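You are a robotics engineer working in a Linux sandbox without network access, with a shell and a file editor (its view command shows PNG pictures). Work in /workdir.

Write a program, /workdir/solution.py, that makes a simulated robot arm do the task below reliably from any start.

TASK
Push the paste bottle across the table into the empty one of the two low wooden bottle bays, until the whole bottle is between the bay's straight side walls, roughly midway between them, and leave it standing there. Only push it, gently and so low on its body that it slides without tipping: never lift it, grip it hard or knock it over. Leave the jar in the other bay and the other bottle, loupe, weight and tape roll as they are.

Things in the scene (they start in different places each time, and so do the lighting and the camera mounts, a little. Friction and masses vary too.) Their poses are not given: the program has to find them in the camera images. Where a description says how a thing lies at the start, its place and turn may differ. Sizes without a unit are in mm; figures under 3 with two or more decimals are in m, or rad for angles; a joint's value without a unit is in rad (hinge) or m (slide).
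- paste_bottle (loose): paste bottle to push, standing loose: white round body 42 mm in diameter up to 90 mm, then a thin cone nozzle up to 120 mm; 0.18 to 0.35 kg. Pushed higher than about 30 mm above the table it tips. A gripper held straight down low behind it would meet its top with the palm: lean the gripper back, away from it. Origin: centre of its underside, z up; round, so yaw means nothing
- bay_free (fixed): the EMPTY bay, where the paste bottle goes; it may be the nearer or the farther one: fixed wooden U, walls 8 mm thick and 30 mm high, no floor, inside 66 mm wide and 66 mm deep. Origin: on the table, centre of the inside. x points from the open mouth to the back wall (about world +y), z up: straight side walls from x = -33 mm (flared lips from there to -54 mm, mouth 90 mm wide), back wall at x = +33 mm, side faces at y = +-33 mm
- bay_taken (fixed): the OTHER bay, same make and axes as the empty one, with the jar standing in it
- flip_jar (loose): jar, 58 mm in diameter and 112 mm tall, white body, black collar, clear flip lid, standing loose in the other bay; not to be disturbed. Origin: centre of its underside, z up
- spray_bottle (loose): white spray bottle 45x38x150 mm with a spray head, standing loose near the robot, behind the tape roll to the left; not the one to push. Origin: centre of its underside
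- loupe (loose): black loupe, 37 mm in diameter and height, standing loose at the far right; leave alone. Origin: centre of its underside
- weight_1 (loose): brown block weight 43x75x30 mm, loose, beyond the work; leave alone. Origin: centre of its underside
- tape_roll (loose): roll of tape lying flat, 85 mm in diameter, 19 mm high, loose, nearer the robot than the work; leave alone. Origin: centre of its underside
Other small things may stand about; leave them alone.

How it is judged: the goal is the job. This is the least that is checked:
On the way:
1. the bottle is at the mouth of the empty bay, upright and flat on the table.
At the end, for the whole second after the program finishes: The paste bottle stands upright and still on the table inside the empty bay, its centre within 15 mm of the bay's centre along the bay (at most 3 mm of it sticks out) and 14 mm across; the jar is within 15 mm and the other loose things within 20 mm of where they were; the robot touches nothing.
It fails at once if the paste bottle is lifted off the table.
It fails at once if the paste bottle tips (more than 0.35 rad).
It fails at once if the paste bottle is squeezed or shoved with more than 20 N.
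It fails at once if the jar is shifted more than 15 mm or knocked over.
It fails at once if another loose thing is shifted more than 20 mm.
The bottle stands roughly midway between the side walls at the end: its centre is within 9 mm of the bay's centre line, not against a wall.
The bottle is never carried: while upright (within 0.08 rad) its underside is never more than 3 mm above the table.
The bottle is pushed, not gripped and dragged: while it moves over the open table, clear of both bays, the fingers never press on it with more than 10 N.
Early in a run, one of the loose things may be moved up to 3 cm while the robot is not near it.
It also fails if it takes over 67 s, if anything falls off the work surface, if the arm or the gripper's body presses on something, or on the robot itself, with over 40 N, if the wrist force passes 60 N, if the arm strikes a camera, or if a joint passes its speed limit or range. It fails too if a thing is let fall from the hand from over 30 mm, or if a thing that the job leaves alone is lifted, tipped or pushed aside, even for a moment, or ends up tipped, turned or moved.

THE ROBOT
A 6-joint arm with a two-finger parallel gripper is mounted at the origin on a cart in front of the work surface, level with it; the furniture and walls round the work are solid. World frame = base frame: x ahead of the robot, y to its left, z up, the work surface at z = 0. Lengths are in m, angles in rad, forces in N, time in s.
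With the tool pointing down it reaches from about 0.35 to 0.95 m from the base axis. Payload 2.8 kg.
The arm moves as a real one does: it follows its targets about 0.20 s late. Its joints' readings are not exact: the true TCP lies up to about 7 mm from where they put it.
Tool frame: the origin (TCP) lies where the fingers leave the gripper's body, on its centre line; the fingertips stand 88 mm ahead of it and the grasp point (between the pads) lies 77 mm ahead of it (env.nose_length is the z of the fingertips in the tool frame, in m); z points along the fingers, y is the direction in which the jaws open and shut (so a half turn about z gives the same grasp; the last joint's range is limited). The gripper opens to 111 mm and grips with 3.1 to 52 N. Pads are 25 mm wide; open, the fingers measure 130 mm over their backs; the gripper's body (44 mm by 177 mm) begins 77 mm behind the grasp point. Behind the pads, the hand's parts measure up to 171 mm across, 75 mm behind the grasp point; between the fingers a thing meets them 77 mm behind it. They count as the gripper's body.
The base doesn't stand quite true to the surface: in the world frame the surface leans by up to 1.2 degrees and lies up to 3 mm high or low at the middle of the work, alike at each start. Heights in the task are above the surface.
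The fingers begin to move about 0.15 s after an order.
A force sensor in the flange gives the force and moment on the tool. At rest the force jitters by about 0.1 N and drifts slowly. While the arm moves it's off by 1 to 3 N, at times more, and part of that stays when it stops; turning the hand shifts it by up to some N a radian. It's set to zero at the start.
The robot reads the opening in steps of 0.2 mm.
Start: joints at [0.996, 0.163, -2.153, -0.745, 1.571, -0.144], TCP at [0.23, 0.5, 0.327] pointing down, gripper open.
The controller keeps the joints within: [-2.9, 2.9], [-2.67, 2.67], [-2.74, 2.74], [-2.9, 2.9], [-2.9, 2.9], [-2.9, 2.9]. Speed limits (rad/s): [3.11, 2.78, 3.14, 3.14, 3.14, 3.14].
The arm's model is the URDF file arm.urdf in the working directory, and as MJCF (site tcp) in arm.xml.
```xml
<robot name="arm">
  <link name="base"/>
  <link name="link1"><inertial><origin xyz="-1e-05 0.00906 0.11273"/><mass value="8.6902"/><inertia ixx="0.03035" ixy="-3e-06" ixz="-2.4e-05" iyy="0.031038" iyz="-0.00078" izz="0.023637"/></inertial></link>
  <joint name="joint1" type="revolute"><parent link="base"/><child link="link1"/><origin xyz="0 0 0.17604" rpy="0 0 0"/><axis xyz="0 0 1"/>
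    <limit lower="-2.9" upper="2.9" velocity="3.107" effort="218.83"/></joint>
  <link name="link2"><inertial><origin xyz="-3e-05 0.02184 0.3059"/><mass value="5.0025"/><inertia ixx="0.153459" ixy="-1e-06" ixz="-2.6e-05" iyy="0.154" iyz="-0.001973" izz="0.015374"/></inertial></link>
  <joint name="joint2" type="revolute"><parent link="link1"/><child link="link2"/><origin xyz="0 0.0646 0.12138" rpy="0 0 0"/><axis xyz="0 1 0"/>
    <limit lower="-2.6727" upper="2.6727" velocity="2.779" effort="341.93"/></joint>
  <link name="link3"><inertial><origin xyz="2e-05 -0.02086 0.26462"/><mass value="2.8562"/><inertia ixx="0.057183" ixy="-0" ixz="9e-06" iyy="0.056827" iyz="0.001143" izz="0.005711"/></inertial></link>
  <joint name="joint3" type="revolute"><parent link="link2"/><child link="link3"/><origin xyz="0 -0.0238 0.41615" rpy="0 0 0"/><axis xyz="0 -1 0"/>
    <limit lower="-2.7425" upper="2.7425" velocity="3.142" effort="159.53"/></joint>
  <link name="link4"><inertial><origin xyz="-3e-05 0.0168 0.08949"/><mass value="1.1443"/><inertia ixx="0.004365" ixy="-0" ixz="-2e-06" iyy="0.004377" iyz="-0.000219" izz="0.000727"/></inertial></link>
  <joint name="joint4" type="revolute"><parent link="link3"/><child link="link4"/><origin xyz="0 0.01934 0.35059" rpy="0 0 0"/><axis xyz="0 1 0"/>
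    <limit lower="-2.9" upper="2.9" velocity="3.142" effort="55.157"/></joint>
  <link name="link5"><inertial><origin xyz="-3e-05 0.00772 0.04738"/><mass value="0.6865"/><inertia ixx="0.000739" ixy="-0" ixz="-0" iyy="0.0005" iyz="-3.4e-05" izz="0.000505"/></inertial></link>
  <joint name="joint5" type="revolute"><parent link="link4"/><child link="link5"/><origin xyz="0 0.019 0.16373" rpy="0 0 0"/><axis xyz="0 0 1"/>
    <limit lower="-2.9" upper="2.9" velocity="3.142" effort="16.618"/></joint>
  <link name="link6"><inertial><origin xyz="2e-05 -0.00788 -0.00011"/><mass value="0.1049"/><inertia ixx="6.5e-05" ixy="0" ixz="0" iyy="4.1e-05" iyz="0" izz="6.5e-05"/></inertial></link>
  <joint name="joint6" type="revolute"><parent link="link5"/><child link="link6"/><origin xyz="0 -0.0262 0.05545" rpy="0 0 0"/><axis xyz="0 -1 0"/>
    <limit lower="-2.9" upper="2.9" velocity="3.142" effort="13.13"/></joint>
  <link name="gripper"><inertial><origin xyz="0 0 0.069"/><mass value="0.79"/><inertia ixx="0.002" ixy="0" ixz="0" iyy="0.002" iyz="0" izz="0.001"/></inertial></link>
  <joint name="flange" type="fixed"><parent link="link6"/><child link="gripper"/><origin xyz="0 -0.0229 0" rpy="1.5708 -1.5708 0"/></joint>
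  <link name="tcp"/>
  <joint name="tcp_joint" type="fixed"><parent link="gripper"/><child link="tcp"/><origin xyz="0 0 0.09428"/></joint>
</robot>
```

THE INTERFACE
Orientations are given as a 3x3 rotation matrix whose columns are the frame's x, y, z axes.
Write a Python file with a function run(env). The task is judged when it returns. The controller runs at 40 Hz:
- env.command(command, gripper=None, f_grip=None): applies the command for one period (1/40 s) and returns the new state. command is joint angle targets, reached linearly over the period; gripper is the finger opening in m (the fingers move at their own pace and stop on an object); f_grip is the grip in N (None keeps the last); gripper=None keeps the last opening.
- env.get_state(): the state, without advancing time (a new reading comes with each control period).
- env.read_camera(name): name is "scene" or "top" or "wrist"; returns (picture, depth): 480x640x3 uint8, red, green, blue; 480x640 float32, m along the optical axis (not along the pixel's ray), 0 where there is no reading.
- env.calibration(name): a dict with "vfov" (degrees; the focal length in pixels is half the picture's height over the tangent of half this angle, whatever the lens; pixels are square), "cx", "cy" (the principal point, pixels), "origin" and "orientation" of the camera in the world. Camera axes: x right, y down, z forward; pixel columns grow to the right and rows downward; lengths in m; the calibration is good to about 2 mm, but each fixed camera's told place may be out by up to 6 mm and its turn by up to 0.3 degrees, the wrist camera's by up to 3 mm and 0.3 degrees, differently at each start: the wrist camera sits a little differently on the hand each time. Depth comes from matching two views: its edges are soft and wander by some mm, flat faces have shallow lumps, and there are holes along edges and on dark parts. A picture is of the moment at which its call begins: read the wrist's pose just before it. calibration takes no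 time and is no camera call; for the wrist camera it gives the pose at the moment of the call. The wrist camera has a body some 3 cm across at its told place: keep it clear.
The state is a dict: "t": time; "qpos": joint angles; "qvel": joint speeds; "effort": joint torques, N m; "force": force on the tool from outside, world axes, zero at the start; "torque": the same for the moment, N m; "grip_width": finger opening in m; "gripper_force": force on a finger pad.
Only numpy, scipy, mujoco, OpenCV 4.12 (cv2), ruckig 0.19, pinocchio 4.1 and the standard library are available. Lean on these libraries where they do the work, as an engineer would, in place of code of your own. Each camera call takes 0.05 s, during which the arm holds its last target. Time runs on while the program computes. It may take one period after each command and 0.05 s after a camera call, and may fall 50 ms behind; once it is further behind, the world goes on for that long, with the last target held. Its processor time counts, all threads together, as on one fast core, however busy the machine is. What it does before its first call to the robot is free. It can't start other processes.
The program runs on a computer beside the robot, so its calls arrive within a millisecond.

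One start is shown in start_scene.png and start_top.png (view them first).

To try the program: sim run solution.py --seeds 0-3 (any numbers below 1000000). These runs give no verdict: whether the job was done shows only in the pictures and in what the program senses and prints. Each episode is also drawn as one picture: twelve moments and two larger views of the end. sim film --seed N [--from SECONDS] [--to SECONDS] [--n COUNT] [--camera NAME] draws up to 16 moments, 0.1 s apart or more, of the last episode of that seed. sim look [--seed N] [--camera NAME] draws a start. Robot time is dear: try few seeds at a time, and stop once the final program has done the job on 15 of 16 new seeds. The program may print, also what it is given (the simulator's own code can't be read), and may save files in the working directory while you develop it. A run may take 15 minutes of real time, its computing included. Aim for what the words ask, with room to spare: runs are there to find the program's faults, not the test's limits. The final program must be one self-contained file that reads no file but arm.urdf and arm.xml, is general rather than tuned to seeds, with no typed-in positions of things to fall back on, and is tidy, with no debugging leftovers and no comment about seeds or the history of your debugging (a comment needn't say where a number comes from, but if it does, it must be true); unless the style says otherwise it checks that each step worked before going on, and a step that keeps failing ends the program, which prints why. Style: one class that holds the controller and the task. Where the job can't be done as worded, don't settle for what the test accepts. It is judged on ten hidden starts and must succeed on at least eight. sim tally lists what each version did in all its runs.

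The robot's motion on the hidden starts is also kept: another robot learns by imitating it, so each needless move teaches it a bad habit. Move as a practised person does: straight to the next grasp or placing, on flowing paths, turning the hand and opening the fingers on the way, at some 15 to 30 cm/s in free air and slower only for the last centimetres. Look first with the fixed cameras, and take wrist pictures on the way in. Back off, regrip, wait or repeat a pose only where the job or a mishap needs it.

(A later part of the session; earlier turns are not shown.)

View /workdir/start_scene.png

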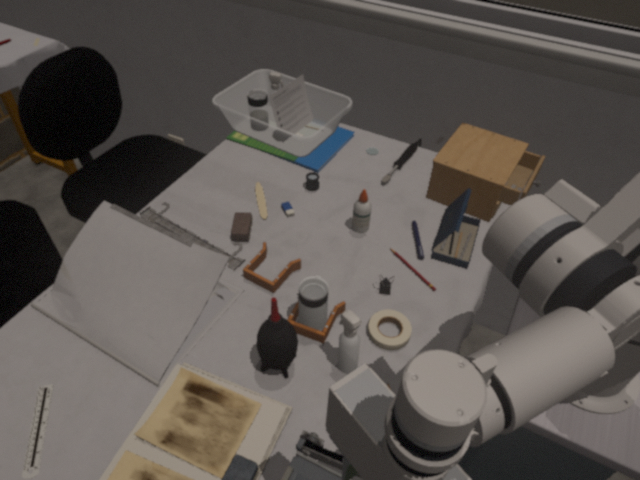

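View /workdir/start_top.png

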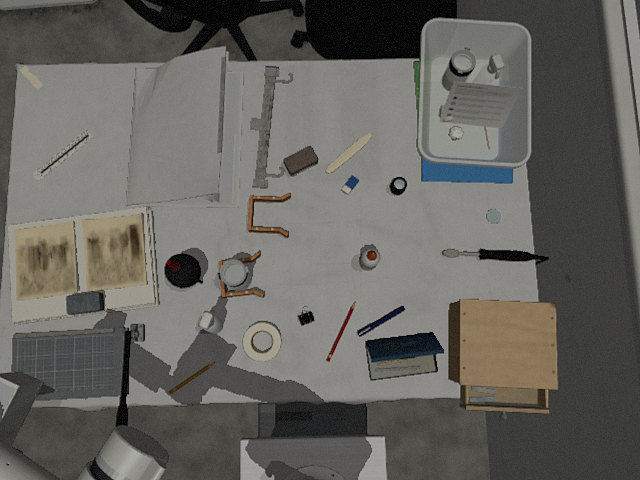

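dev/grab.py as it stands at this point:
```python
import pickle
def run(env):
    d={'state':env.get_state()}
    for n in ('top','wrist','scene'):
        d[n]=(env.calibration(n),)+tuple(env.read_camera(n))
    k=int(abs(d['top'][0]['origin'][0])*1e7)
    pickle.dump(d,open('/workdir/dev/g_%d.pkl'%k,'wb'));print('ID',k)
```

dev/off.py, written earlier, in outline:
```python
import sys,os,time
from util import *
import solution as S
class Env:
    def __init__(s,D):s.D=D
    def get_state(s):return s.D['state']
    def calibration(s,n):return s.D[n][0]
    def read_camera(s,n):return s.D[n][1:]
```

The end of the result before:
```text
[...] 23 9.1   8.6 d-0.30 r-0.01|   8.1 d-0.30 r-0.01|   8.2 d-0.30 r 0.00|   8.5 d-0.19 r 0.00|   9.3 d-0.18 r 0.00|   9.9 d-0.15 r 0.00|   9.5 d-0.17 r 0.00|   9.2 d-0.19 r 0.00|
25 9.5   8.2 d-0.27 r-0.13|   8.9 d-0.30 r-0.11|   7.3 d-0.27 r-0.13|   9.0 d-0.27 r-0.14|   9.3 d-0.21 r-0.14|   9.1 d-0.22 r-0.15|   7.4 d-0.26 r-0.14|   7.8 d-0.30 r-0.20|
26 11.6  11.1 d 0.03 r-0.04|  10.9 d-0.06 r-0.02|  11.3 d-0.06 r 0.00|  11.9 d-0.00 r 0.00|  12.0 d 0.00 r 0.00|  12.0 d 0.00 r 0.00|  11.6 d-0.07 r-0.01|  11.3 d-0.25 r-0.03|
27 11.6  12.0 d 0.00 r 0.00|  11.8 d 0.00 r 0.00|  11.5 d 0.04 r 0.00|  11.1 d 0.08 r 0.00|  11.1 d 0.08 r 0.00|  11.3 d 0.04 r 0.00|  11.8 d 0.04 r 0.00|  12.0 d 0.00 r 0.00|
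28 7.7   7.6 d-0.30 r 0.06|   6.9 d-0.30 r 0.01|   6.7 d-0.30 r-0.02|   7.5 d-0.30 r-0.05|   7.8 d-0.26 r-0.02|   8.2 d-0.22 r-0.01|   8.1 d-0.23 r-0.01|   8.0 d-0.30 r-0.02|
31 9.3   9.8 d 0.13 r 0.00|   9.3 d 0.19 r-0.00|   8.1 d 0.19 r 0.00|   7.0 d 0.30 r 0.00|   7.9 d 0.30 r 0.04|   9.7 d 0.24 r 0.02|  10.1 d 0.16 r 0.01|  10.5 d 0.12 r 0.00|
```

```bash
cd /workdir; sim run solution.py --seeds 200-207 | tee dev/f1.txt
```

```text
seed 200: ran (12.71 s, 0.26 s of it while the program computed)
  peaks (forces smoothed over 0.04 s; joint_speed as a share of its limit): {'wrist_N': 1.36, 'joint_speed': 0.32}
  printed:
    Done: the bottle stands -0.4 mm along and +0.0 mm across the bay
seed 201: ran (11.68 s, 0.28 s of it while the program computed)
  peaks (forces smoothed over 0.04 s; joint_speed as a share of its limit): {'wrist_N': 1.96, 'joint_speed': 0.32}
  printed:
    Done: the bottle stands -0.6 mm along and +0.4 mm across the bay
seed 202: ran (12.87 s, 0.54 s of it while the program computed)
  peaks (forces smoothed over 0.04 s; joint_speed as a share of its limit): {'wrist_N': 1.37, 'joint_speed': 0.38}
  printed:
    Done: the bottle stands -0.4 mm along and +0.1 mm across the bay
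seed 203: ran (11.05 s, 0.28 s of it while the program computed)
  peaks (forces smoothed over 0.04 s; joint_speed as a share of its limit): {'wrist_N': 1.16, 'joint_speed': 0.38}
  printed:
    Done: the bottle stands -0.5 mm along and -0.7 mm across the bay
seed 204: ran (12.72 s, 0.1 s of it while the program computed)
  peaks (forces smoothed over 0.04 s; joint_speed as a share of its limit): {'wrist_N': 1.73, 'joint_speed': 0.34}
  printed:
    Done: the bottle stands -0.5 mm along and -0.4 mm across the bay
seed 205: ran (12.43 s, 0.11 s of it while the program computed)
  peaks (forces smoothed over 0.04 s; joint_speed as a share of its limit): {'wrist_N': 1.78, 'joint_speed': 0.38}
  printed:
    Done: the bottle stands -0.1 mm along and +1.0 mm across the bay
seed 206: ran (11.37 s)
  peaks (forces smoothed over 0.04 s; joint_speed as a share of its limit): {'wrist_N': 1.97, 'joint_speed': 0.42}
  printed:
    Done: the bottle stands -0.7 mm along and +0.5 mm across the bay
seed 207: ran (12.85 s)
  peaks (forces smoothed over 0.04 s; joint_speed as a share of its limit): {'wrist_N': 1.87, 'joint_speed': 0.35}
  printed:
    Done: the bottle stands -0.8 mm along and +0.2 mm across the bay
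seed 200 drawn, picture: /workdir/pics/film_54_200.png
seed 201 drawn, picture: /workdir/pics/film_54_201.png
seed 202 drawn, picture: /workdir/pics/film_54_202.png
seed 203 drawn, picture: /workdir/pics/film_54_203.png
seed 204 drawn, picture: /workdir/pics/film_54_204.png
seed 205 drawn, picture: /workdir/pics/film_54_205.png
seed 206 drawn, picture: /workdir/pics/film_54_206.png
seed 207 drawn, picture: /workdir/pics/film_54_207.png
8 run
```

```bash
cd /workdir; sim run solution.py --seeds 208-215 | tee dev/f2.txt | grep -v drawn; python - <<'E'
import cv2,numpy as np,glob
o=[]
for s in range(200,216):
    m=cv2.imread(glob.glob(f'pics/film_*_{s}.png')[0])
    w=cv2.resize(m[675:,:600],(300,225));t=cv2.resize(m[675+110:675+380,740:1040],(250,225));im=np.hstack([w,t]);cv2.putText(im,str(s),(5,40),0,.7,(0,0,255),2);o.append(im)
cv2.imwrite('dev/a.png',np.vstack([np.hstack(o[k:k+4]) for k in range(0,16,4)]))
E
```

View /workdir/dev/a.png

```text
seed 208: ran (10.59 s, 0.24 s of it while the program computed)
  peaks (forces smoothed over 0.04 s; joint_speed as a share of its limit): {'wrist_N': 1.94, 'joint_speed': 0.38}
  printed:
    Done: the bottle stands -0.4 mm along and -0.7 mm across the bay
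seed 209: ran (11.86 s, 0.33 s of it while the program computed)
  peaks (forces smoothed over 0.04 s; joint_speed as a share of its limit): {'wrist_N': 1.95, 'joint_speed': 0.31}
  printed:
    Done: the bottle stands -0.4 mm along and +0.9 mm across the bay
seed 210: ran (10.31 s, 0.11 s of it while the program computed)
  peaks (forces smoothed over 0.04 s; joint_speed as a share of its limit): {'wrist_N': 2.01, 'joint_speed': 0.28}
  printed:
    Done: the bottle stands -0.5 mm along and -0.6 mm across the bay
seed 211: ran (11.61 s, 0.11 s of it while the program computed)
  peaks (forces smoothed over 0.04 s; joint_speed as a share of its limit): {'wrist_N': 1.37, 'joint_speed': 0.34}
  printed:
    Done: the bottle stands -0.6 mm along and -0.4 mm across the bay
seed 212: ran (11.12 s)
  peaks (forces smoothed over 0.04 s; joint_speed as a share of its limit): {'wrist_N': 1.33, 'joint_speed': 0.24}
  printed:
    Done: the bottle stands -0.1 mm along and +0.1 mm across the bay
seed 213: ran (12.3 s, 0.05 s of it while the program computed)
  peaks (forces smoothed over 0.04 s; joint_speed as a share of its limit): {'wrist_N': 1.35, 'joint_speed': 0.36}
  printed:
    Done: the bottle stands +0.0 mm along and -0.2 mm across the bay
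seed 214: ran (1.68 s, 0.33 s of it while the program computed)
  peaks (forces smoothed over 0.04 s; joint_speed as a share of its limit): {'wrist_N': 0.03, 'joint_speed': 0.0}
  printed:
    Stopped: there is no clear way to push the bottle into the bay
seed 215: ran (11.42 s, 0.09 s of it while the program computed)
  peaks (forces smoothed over 0.04 s; joint_speed as a share of its limit): {'wrist_N': 1.18, 'joint_speed': 0.37}
  printed:
    Done: the bottle stands -0.6 mm along and -0.3 mm across the bay
8 run
Traceback (most recent call last):
  File "<stdin>", line 4, in <module>
IndexError: list index out of range
```

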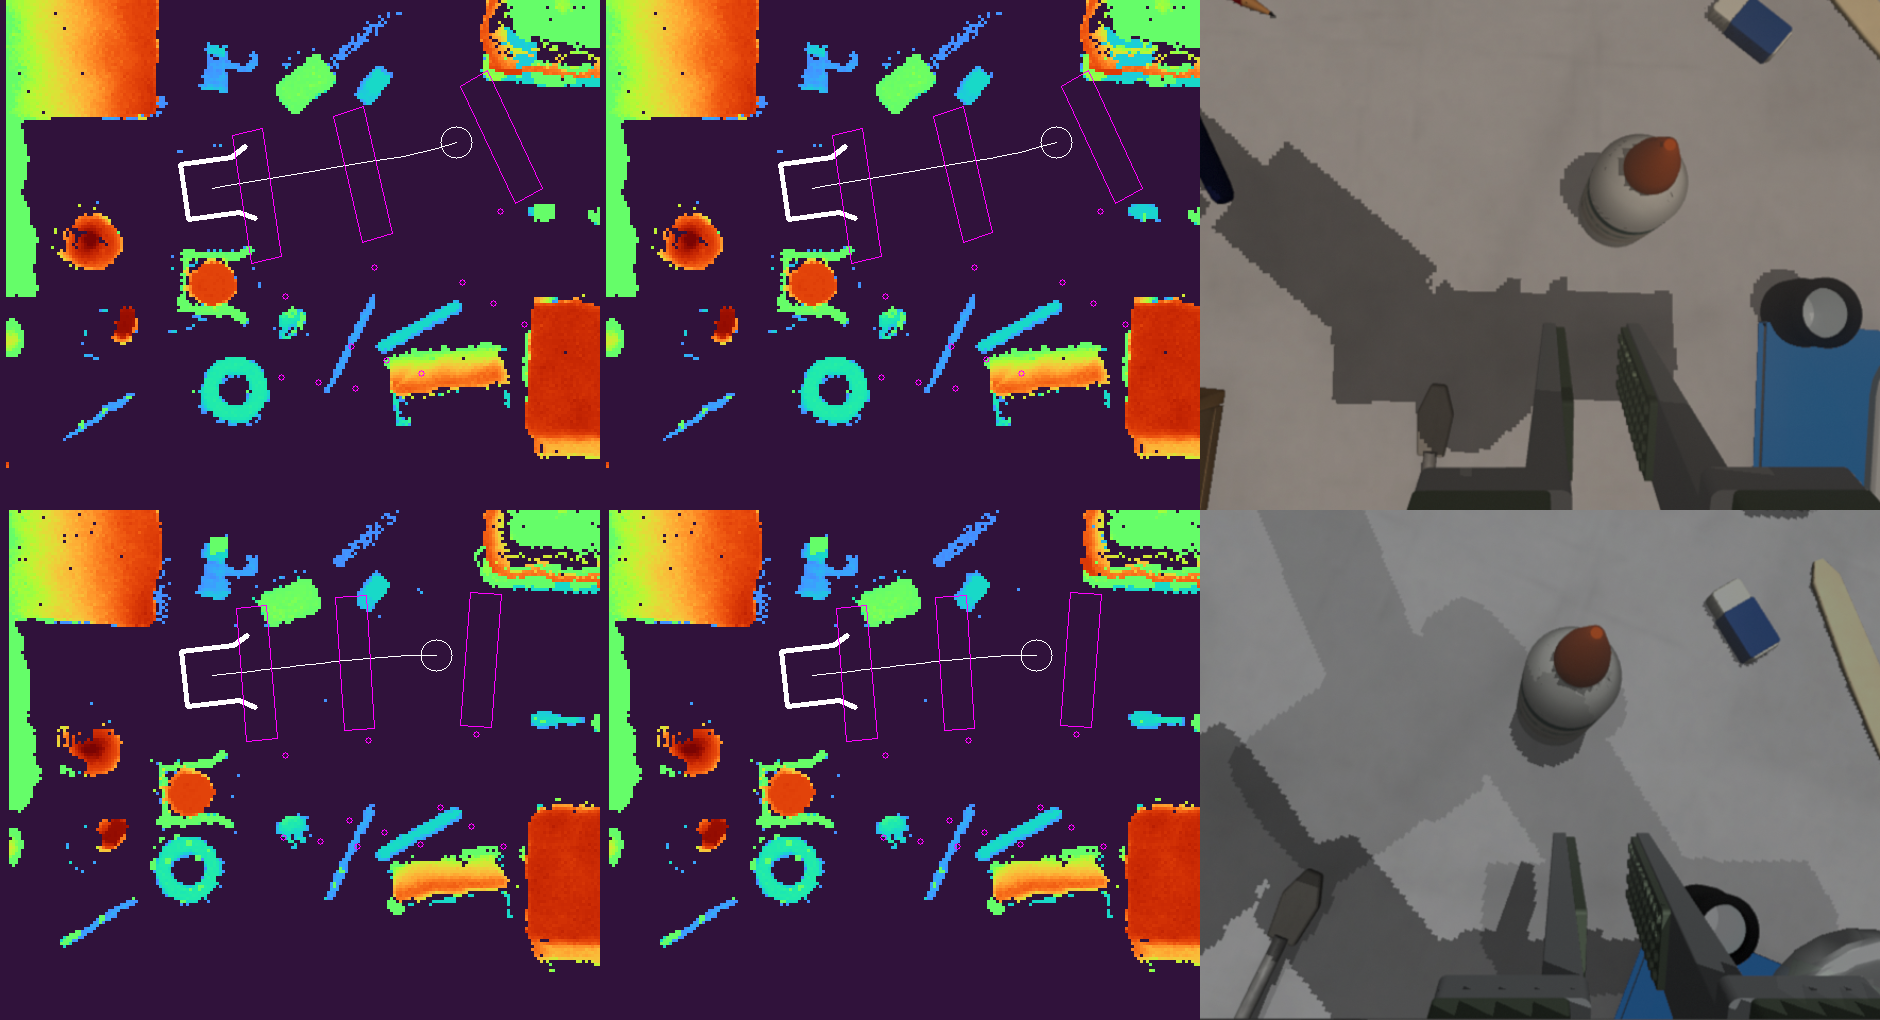

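```bash
cd /workdir; sim run dev/grab.py --seeds 214 | grep ID | awk '{print $2}' > dev/k; cat > dev/one.py <<E
from off import *
import glob
ids[214]=$(cat dev/k)
D=load(214);b=S.BottlePusher();b.env=Env(D);b.state=b.env.get_state();b.survey();b.plan();print(b.bottle,b.bay,b.room,b.shape.round(2))
cv2.imwrite('dev/b.png',np.hstack([draw(b,0),cv2.resize(D['top'][1][130:390,150:470,::-1],(628,510))]))
o=[]
for s in [s for s in range(200,216) if s!=214]:
    m=cv2.imread(glob.glob(f'pics/film_*_{s}.png')[0])
    w=cv2.resize(m[675:,:600],(260,195));t=cv2.resize(m[675+110:675+380,740:1040],(220,195));im=np.hstack([w,t]);cv2.putText(im,str(s),(5,40),0,.7,(0,0,255),2);o.append(im)
o.append(o[0]*0)
cv2.imwrite('dev/a.png',np.vstack([np.hstack(o[k:k+4]) for k in range(0,16,4)]))
E
python dev/one.py
```

View /workdir/dev/a.png

View /workdir/dev/b.png

```text
[ 0.66208223 -0.19155357] [0.453261   0.11706232 1.69331804] -0.0031069636619099616 [ 0.01 -0.18  0.25 -0.6   0.14 -0.3   0.08  0.04]
```

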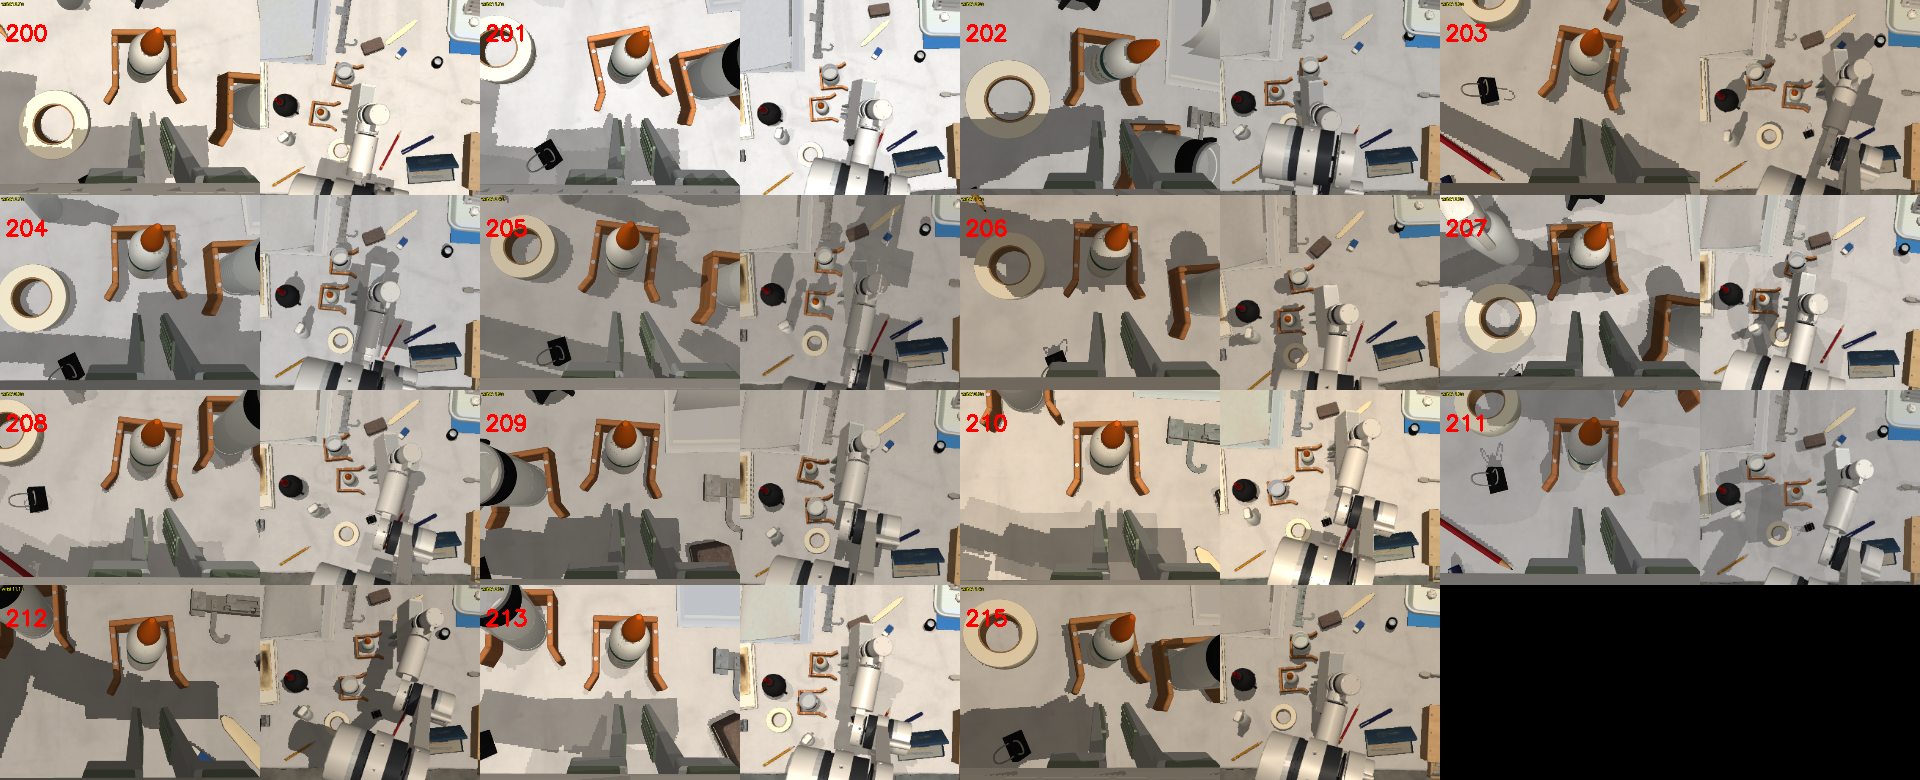

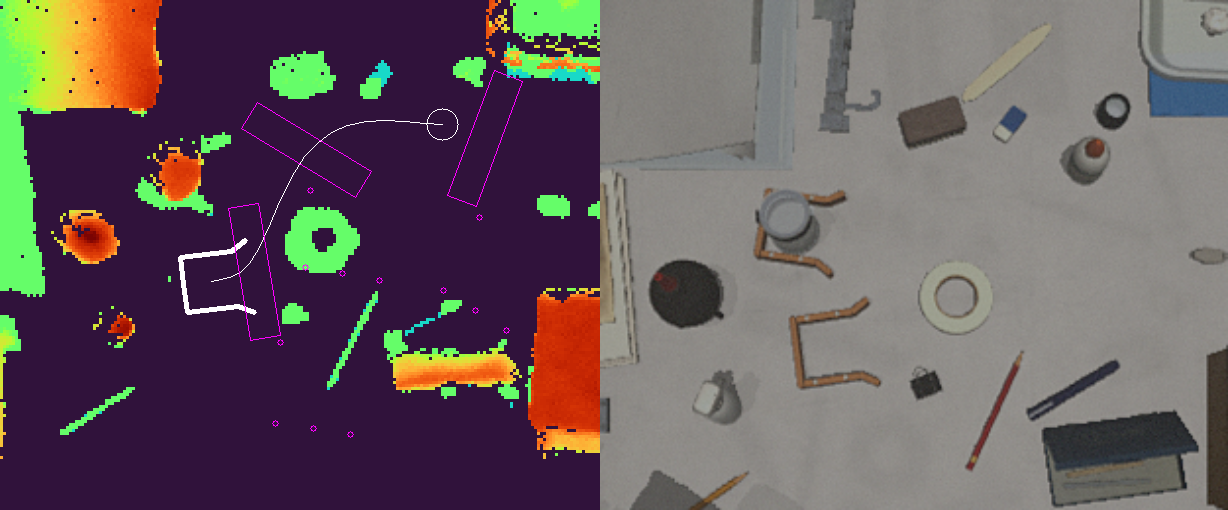

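```bash
cd /workdir; python - <<'E'
import cv2,numpy as np,subprocess
o=[]
for s in [s for s in range(200,216) if s!=214]:
    p=subprocess.run(f'sim film --seed {s} --n 2 --camera top',shell=True,capture_output=True,text=True).stdout.split()[-1]
    m=cv2.imread(p)
    if s==200:print(m.shape)
    w=m.shape[1]//(2 if m.shape[1]/m.shape[0]<3 else 4);a,b=m[:,:w],m[:,w:2*w];h=a.shape[0]
    d=np.clip(128+2*(b.astype(int)-a),0,255).astype('u1')[int(.25*h):int(.82*h),int(.25*w):int(.72*w)]
    d=cv2.resize(d,(460,420),interpolation=cv2.INTER_CUBIC);cv2.putText(d,str(s),(5,25),0,.7,(0,0,255),2);o.append(d)
o.append(o[0]*0);cv2.imwrite('dev/a.png',np.vstack([np.hstack(o[k:k+4]) for k in range(0,16,4)]))
E
tail -62 solution.py; sim tally | tail -8; grep -nE "seed|debug|pickle|open\(" solution.py
```

View /workdir/dev/a.png

```text
(450, 1200, 3)
        if self.route is None:
            return
        for _ in range(periods):
            wanted = min(speed_limit, self.on_route(self.route.speed), self.lining_up_speed())
            self.speed += np.clip(wanted - self.speed, -3 * ACCELERATION * DT, ACCELERATION * DT)
            self.index = self.index_at(self.on_route(self.route.length) + self.speed * DT)
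            self.offset_rate -= (BLEND_RATE ** 2 * self.offset + 2 * BLEND_RATE * self.offset_rate) * DT
            self.offset += self.offset_rate * DT
        self.pose = self.on_route(self.route.poses) + self.offset
        step = self.inverse(self.pose) - self.joints
        step /= max(1.0, np.abs(step).max() / JOINT_STEP)
        self.joints = self.joints + step
        target = self.joints + self.friction_lead(step, periods * DT)
        self.state = self.env.command(target, gripper=GAP, f_grip=GRIP_FORCE)
        now = self.state["t"]
        self.history.extend([np.r_[now - 0.999 * DT, self.joints - step], np.r_[now, self.joints]])

    def lining_up_speed(self):
        """Speed limit that lets a late correction fade out before the fingertips reach the bottle."""
        astray = np.linalg.norm(self.offset[:2])
        if astray < 0.003 or self.index >= REACH_POINTS or len(self.route.poses) <= REACH_POINTS:
            return np.inf
        return max(0.0, 3.0 * (self.route.length[REACH_POINTS] - self.on_route(self.route.length) - astray))

    def friction_lead(self, step, duration):
        """Extra target angle that keeps a reversing joint from sticking, which would bob the fingertips."""
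        self.rubbing = np.clip(self.rubbing + step / 0.0002, -1, 1)
        if np.abs(step).max() < INTEGRATOR_SPEED * duration:
            self.integrated += (self.rubbing - self.integrated) * duration / INTEGRATOR_TIME
        else:
            # The servos' integrators rest: work off the lag here, so that none is left at the touch.
            self.integrated -= self.tracking_error() / FRICTION_ERROR * duration / (3 * INTEGRATOR_TIME)
        return FRICTION_ERROR * (self.rubbing - self.integrated)

    def tracking_error(self):
        times, *targets = np.array(self.history).T
        expected = [np.interp(self.state["t"] - SERVO_DELAYS, times, joint).mean() for joint in targets]
        return np.clip(expected - self.state["qpos"], -0.01, 0.01)

    def follow(self, mark, guarded=True):
        """Move up to a place on the route.  Returns False if the hand meets too much force first."""
        load = np.zeros(3)
        while self.index < mark:
            self.tick()
            load += 0.4 * (self.state["force"] - self.force_zero - load)
            if self.pose[2] > 0.06:
                self.force_zero += 0.05 * load    # in free air the reading is the sensor's own error
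            if guarded and np.linalg.norm(load) > FORCE_LIMIT:
                return False
        return True

    def brake(self):
        """Stop, and let the arm catch up with its target."""
        while self.speed > 0:
            self.tick(speed_limit=0.0)
        for _ in range(round(SERVO_LAG / DT)):
            self.tick(speed_limit=0.0)
        self.route = None


def run(env):
    BottlePusher().run(env)
version 1, dev/grab.py: 8 runs, on seeds 0-7; peak wrist force 0 N, highest fall 0 mm, largest shift of a thing to be left alone 6 mm
version 2, dev/explore.py: 1 runs, on seeds 1; peak wrist force 1 N, highest fall 0 mm, largest shift of a thing to be left alone 5 mm
version 3, dev/grab.py: 13 runs, on seeds 9,11,13,15,19-20,23,25-28,31,214; peak wrist force 0 N, highest fall 0 mm, largest shift of a thing to be left alone 5 mm
version 4, dev/dbg.py: 2 runs, on seeds 1; peak wrist force 2 N, highest fall 0 mm, largest shift of a thing to be left alone 5 mm
version 5, dev/dbg.py: 4 runs, on seeds 4,7,13,28; peak wrist force 2 N, highest fall 0 mm, largest shift of a thing to be left alone 5 mm
version 6, dev/dbg.py: 15 runs, on seeds 1,4-5,7,13,28,100-103; peak wrist force 2 N, highest fall 0 mm, largest shift of a thing to be left alone 5 mm
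version 7, dev/touch.py: 4 runs, on seeds 1,3,9,19; peak wrist force 60 N, highest fall 0 mm, largest shift of a thing to be left alone 5 mm
version 8, solution.py as it stands: 16 runs, on seeds 200-215; peak wrist force 2 N, highest fall 0 mm, largest shift of a thing to be left alone 5 mm
```

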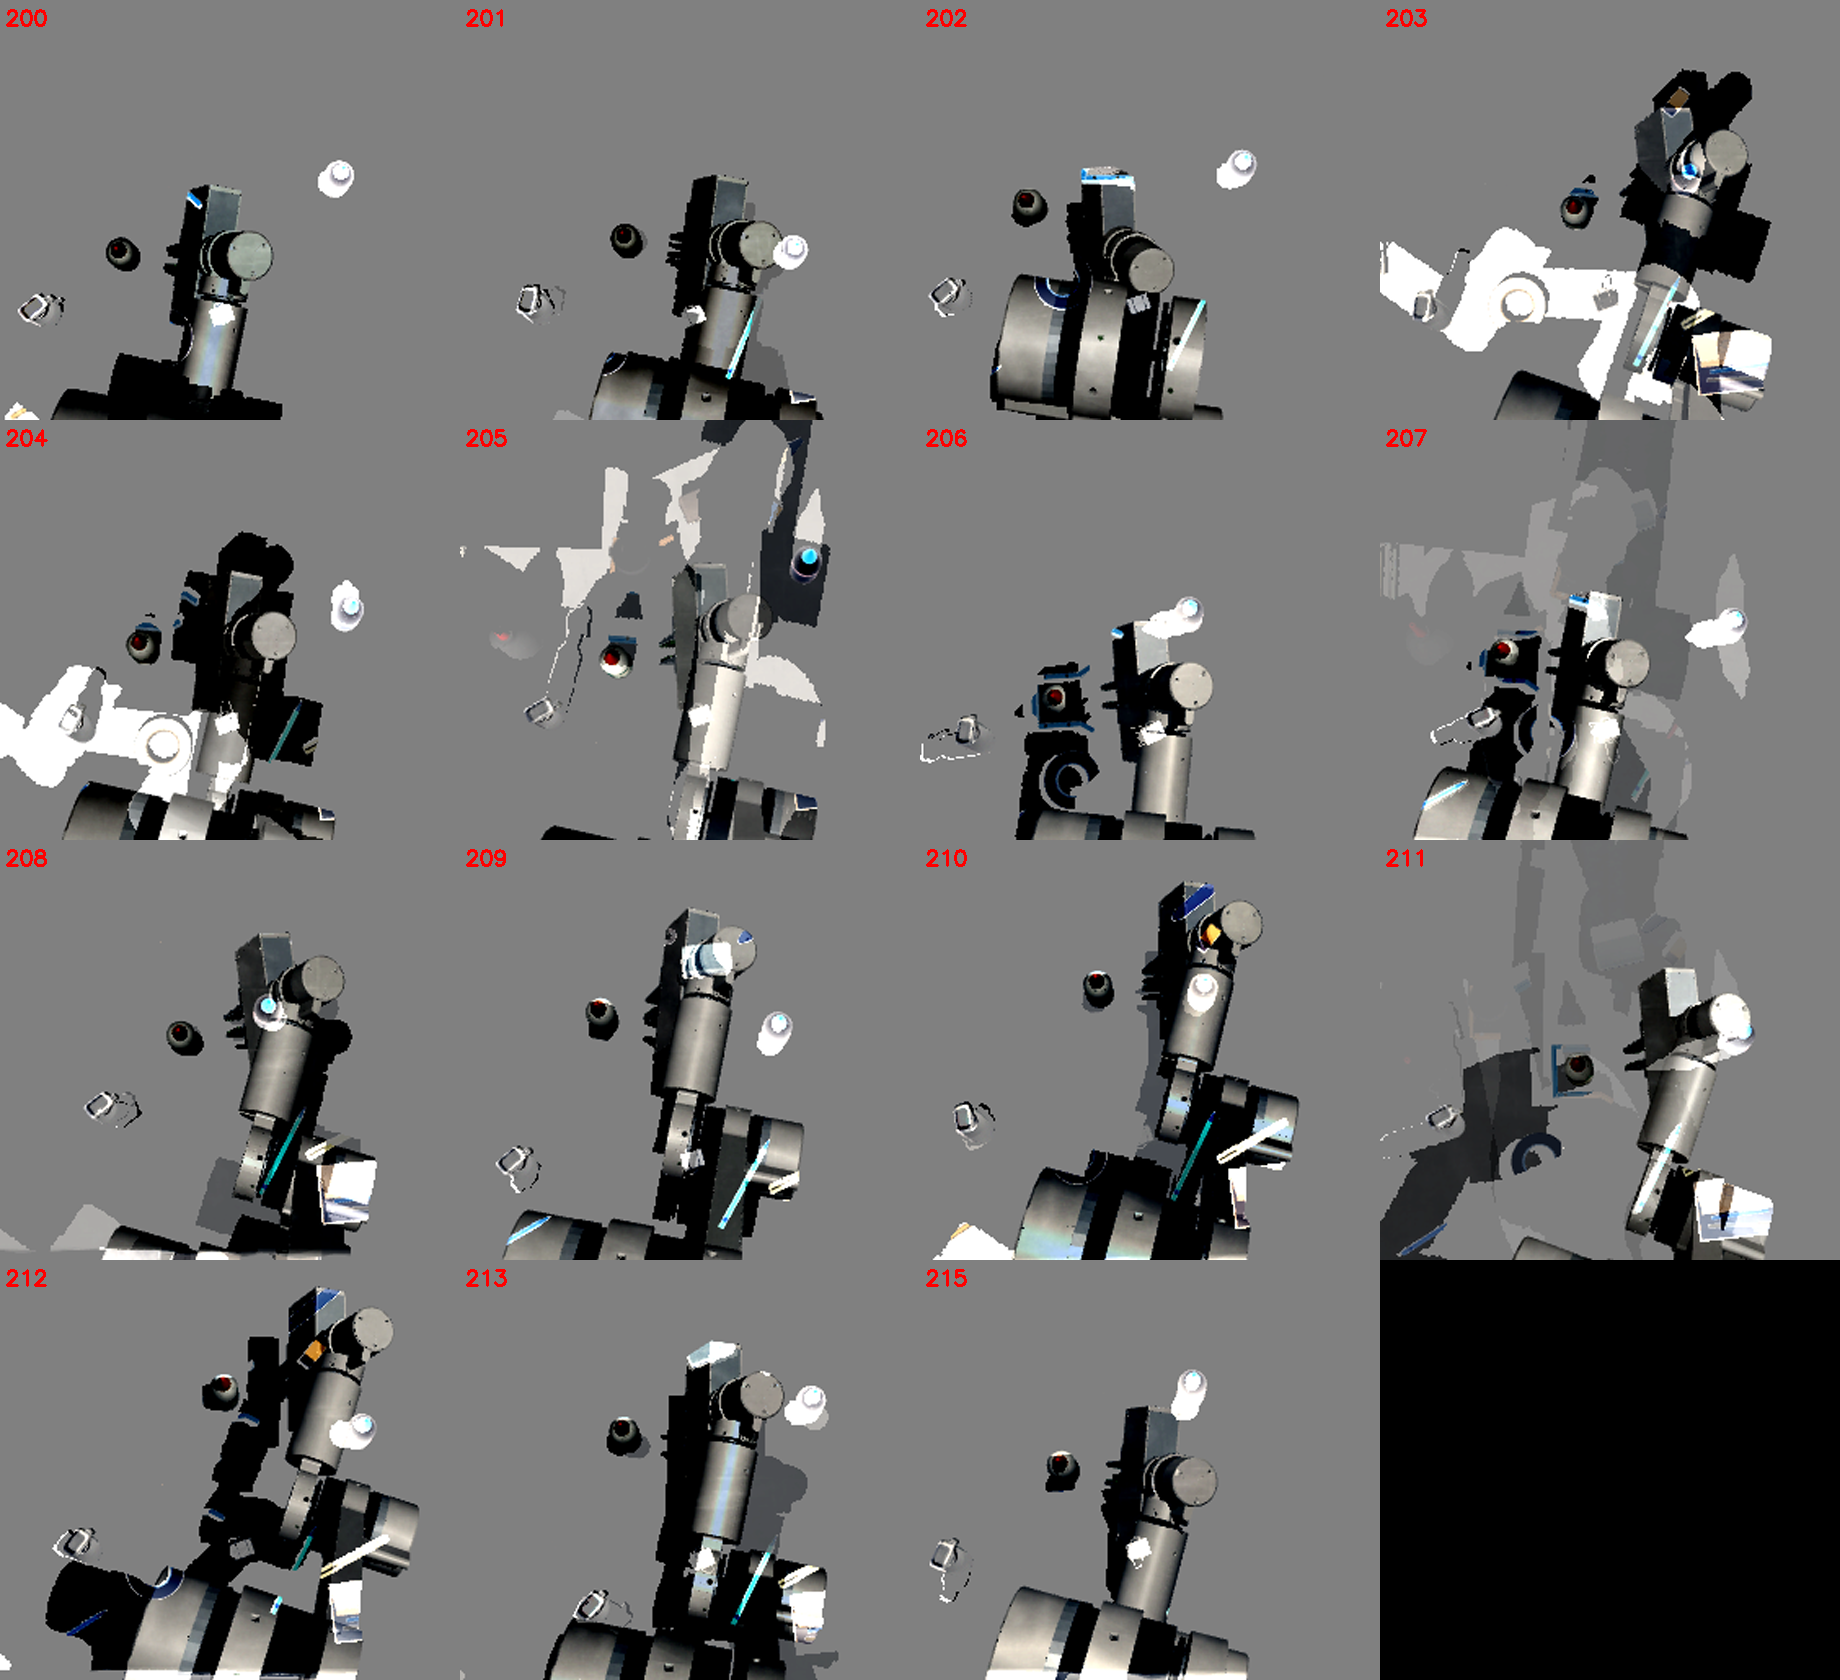

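```bash
cd /workdir; python - <<'E'
import cv2,numpy as np,subprocess
def two(s,a,b):
    p=subprocess.run(f'sim film --seed {s} --from {a} --to {b} --n 2 --camera top',shell=True,capture_output=True,text=True).stdout.split()[-1]
    m=cv2.imread(p).astype(int);d=np.abs(m[:,:600]-m[:,600:]).max(2)[275:315,155:205];return int((d>15).sum())
for s in(200,202,209):print(s,'0-0.3:',two(s,0,.3),'0.3-1.0:',two(s,.3,1.0),'1.0-11:',two(s,1.0,11))
E
```

```text
200 0-0.3: 121 0.3-1.0: 80 1.0-11: 101
202 0-0.3: 207 0.3-1.0: 133 1.0-11: 164
209 0-0.3: 93 0.3-1.0: 97 1.0-11: 45
```

```bash
cd /workdir; python - <<'E'
import cv2,numpy as np,subprocess
def two(s,a,b):
    p=subprocess.run(f'sim film --seed {s} --from {a} --to {b} --n 2 --camera top',shell=True,capture_output=True,text=True).stdout.split()[-1]
    m=cv2.imread(p).astype(int);d=np.abs(m[:,:600]-m[:,600:]).max(2)[275:315,155:205];return int((d>15).sum())
for s in(200,209):print(s,[(a,b,two(s,a,b)) for a,b in((0,.1),(.1,.2),(.3,.4),(.5,.6),(.7,.8),(.9,1.0),(3,3.1),(3,5),(5,11))])
E
sim film --seed 200 --from 0.9 --to 2.4 --n 12 --camera scene
```

```text
200 [(0, 0.1, 257), (0.1, 0.2, 150), (0.3, 0.4, 205), (0.5, 0.6, 204), (0.7, 0.8, 117), (0.9, 1.0, 129), (3, 3.1, 0), (3, 5, 0), (5, 11, 0)]
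209 [(0, 0.1, 167), (0.1, 0.2, 108), (0.3, 0.4, 135), (0.5, 0.6, 126), (0.7, 0.8, 37), (0.9, 1.0, 71), (3, 3.1, 0), (3, 5, 0), (5, 11, 0)]
picture: /workdir/pics/part_64_200.png
```

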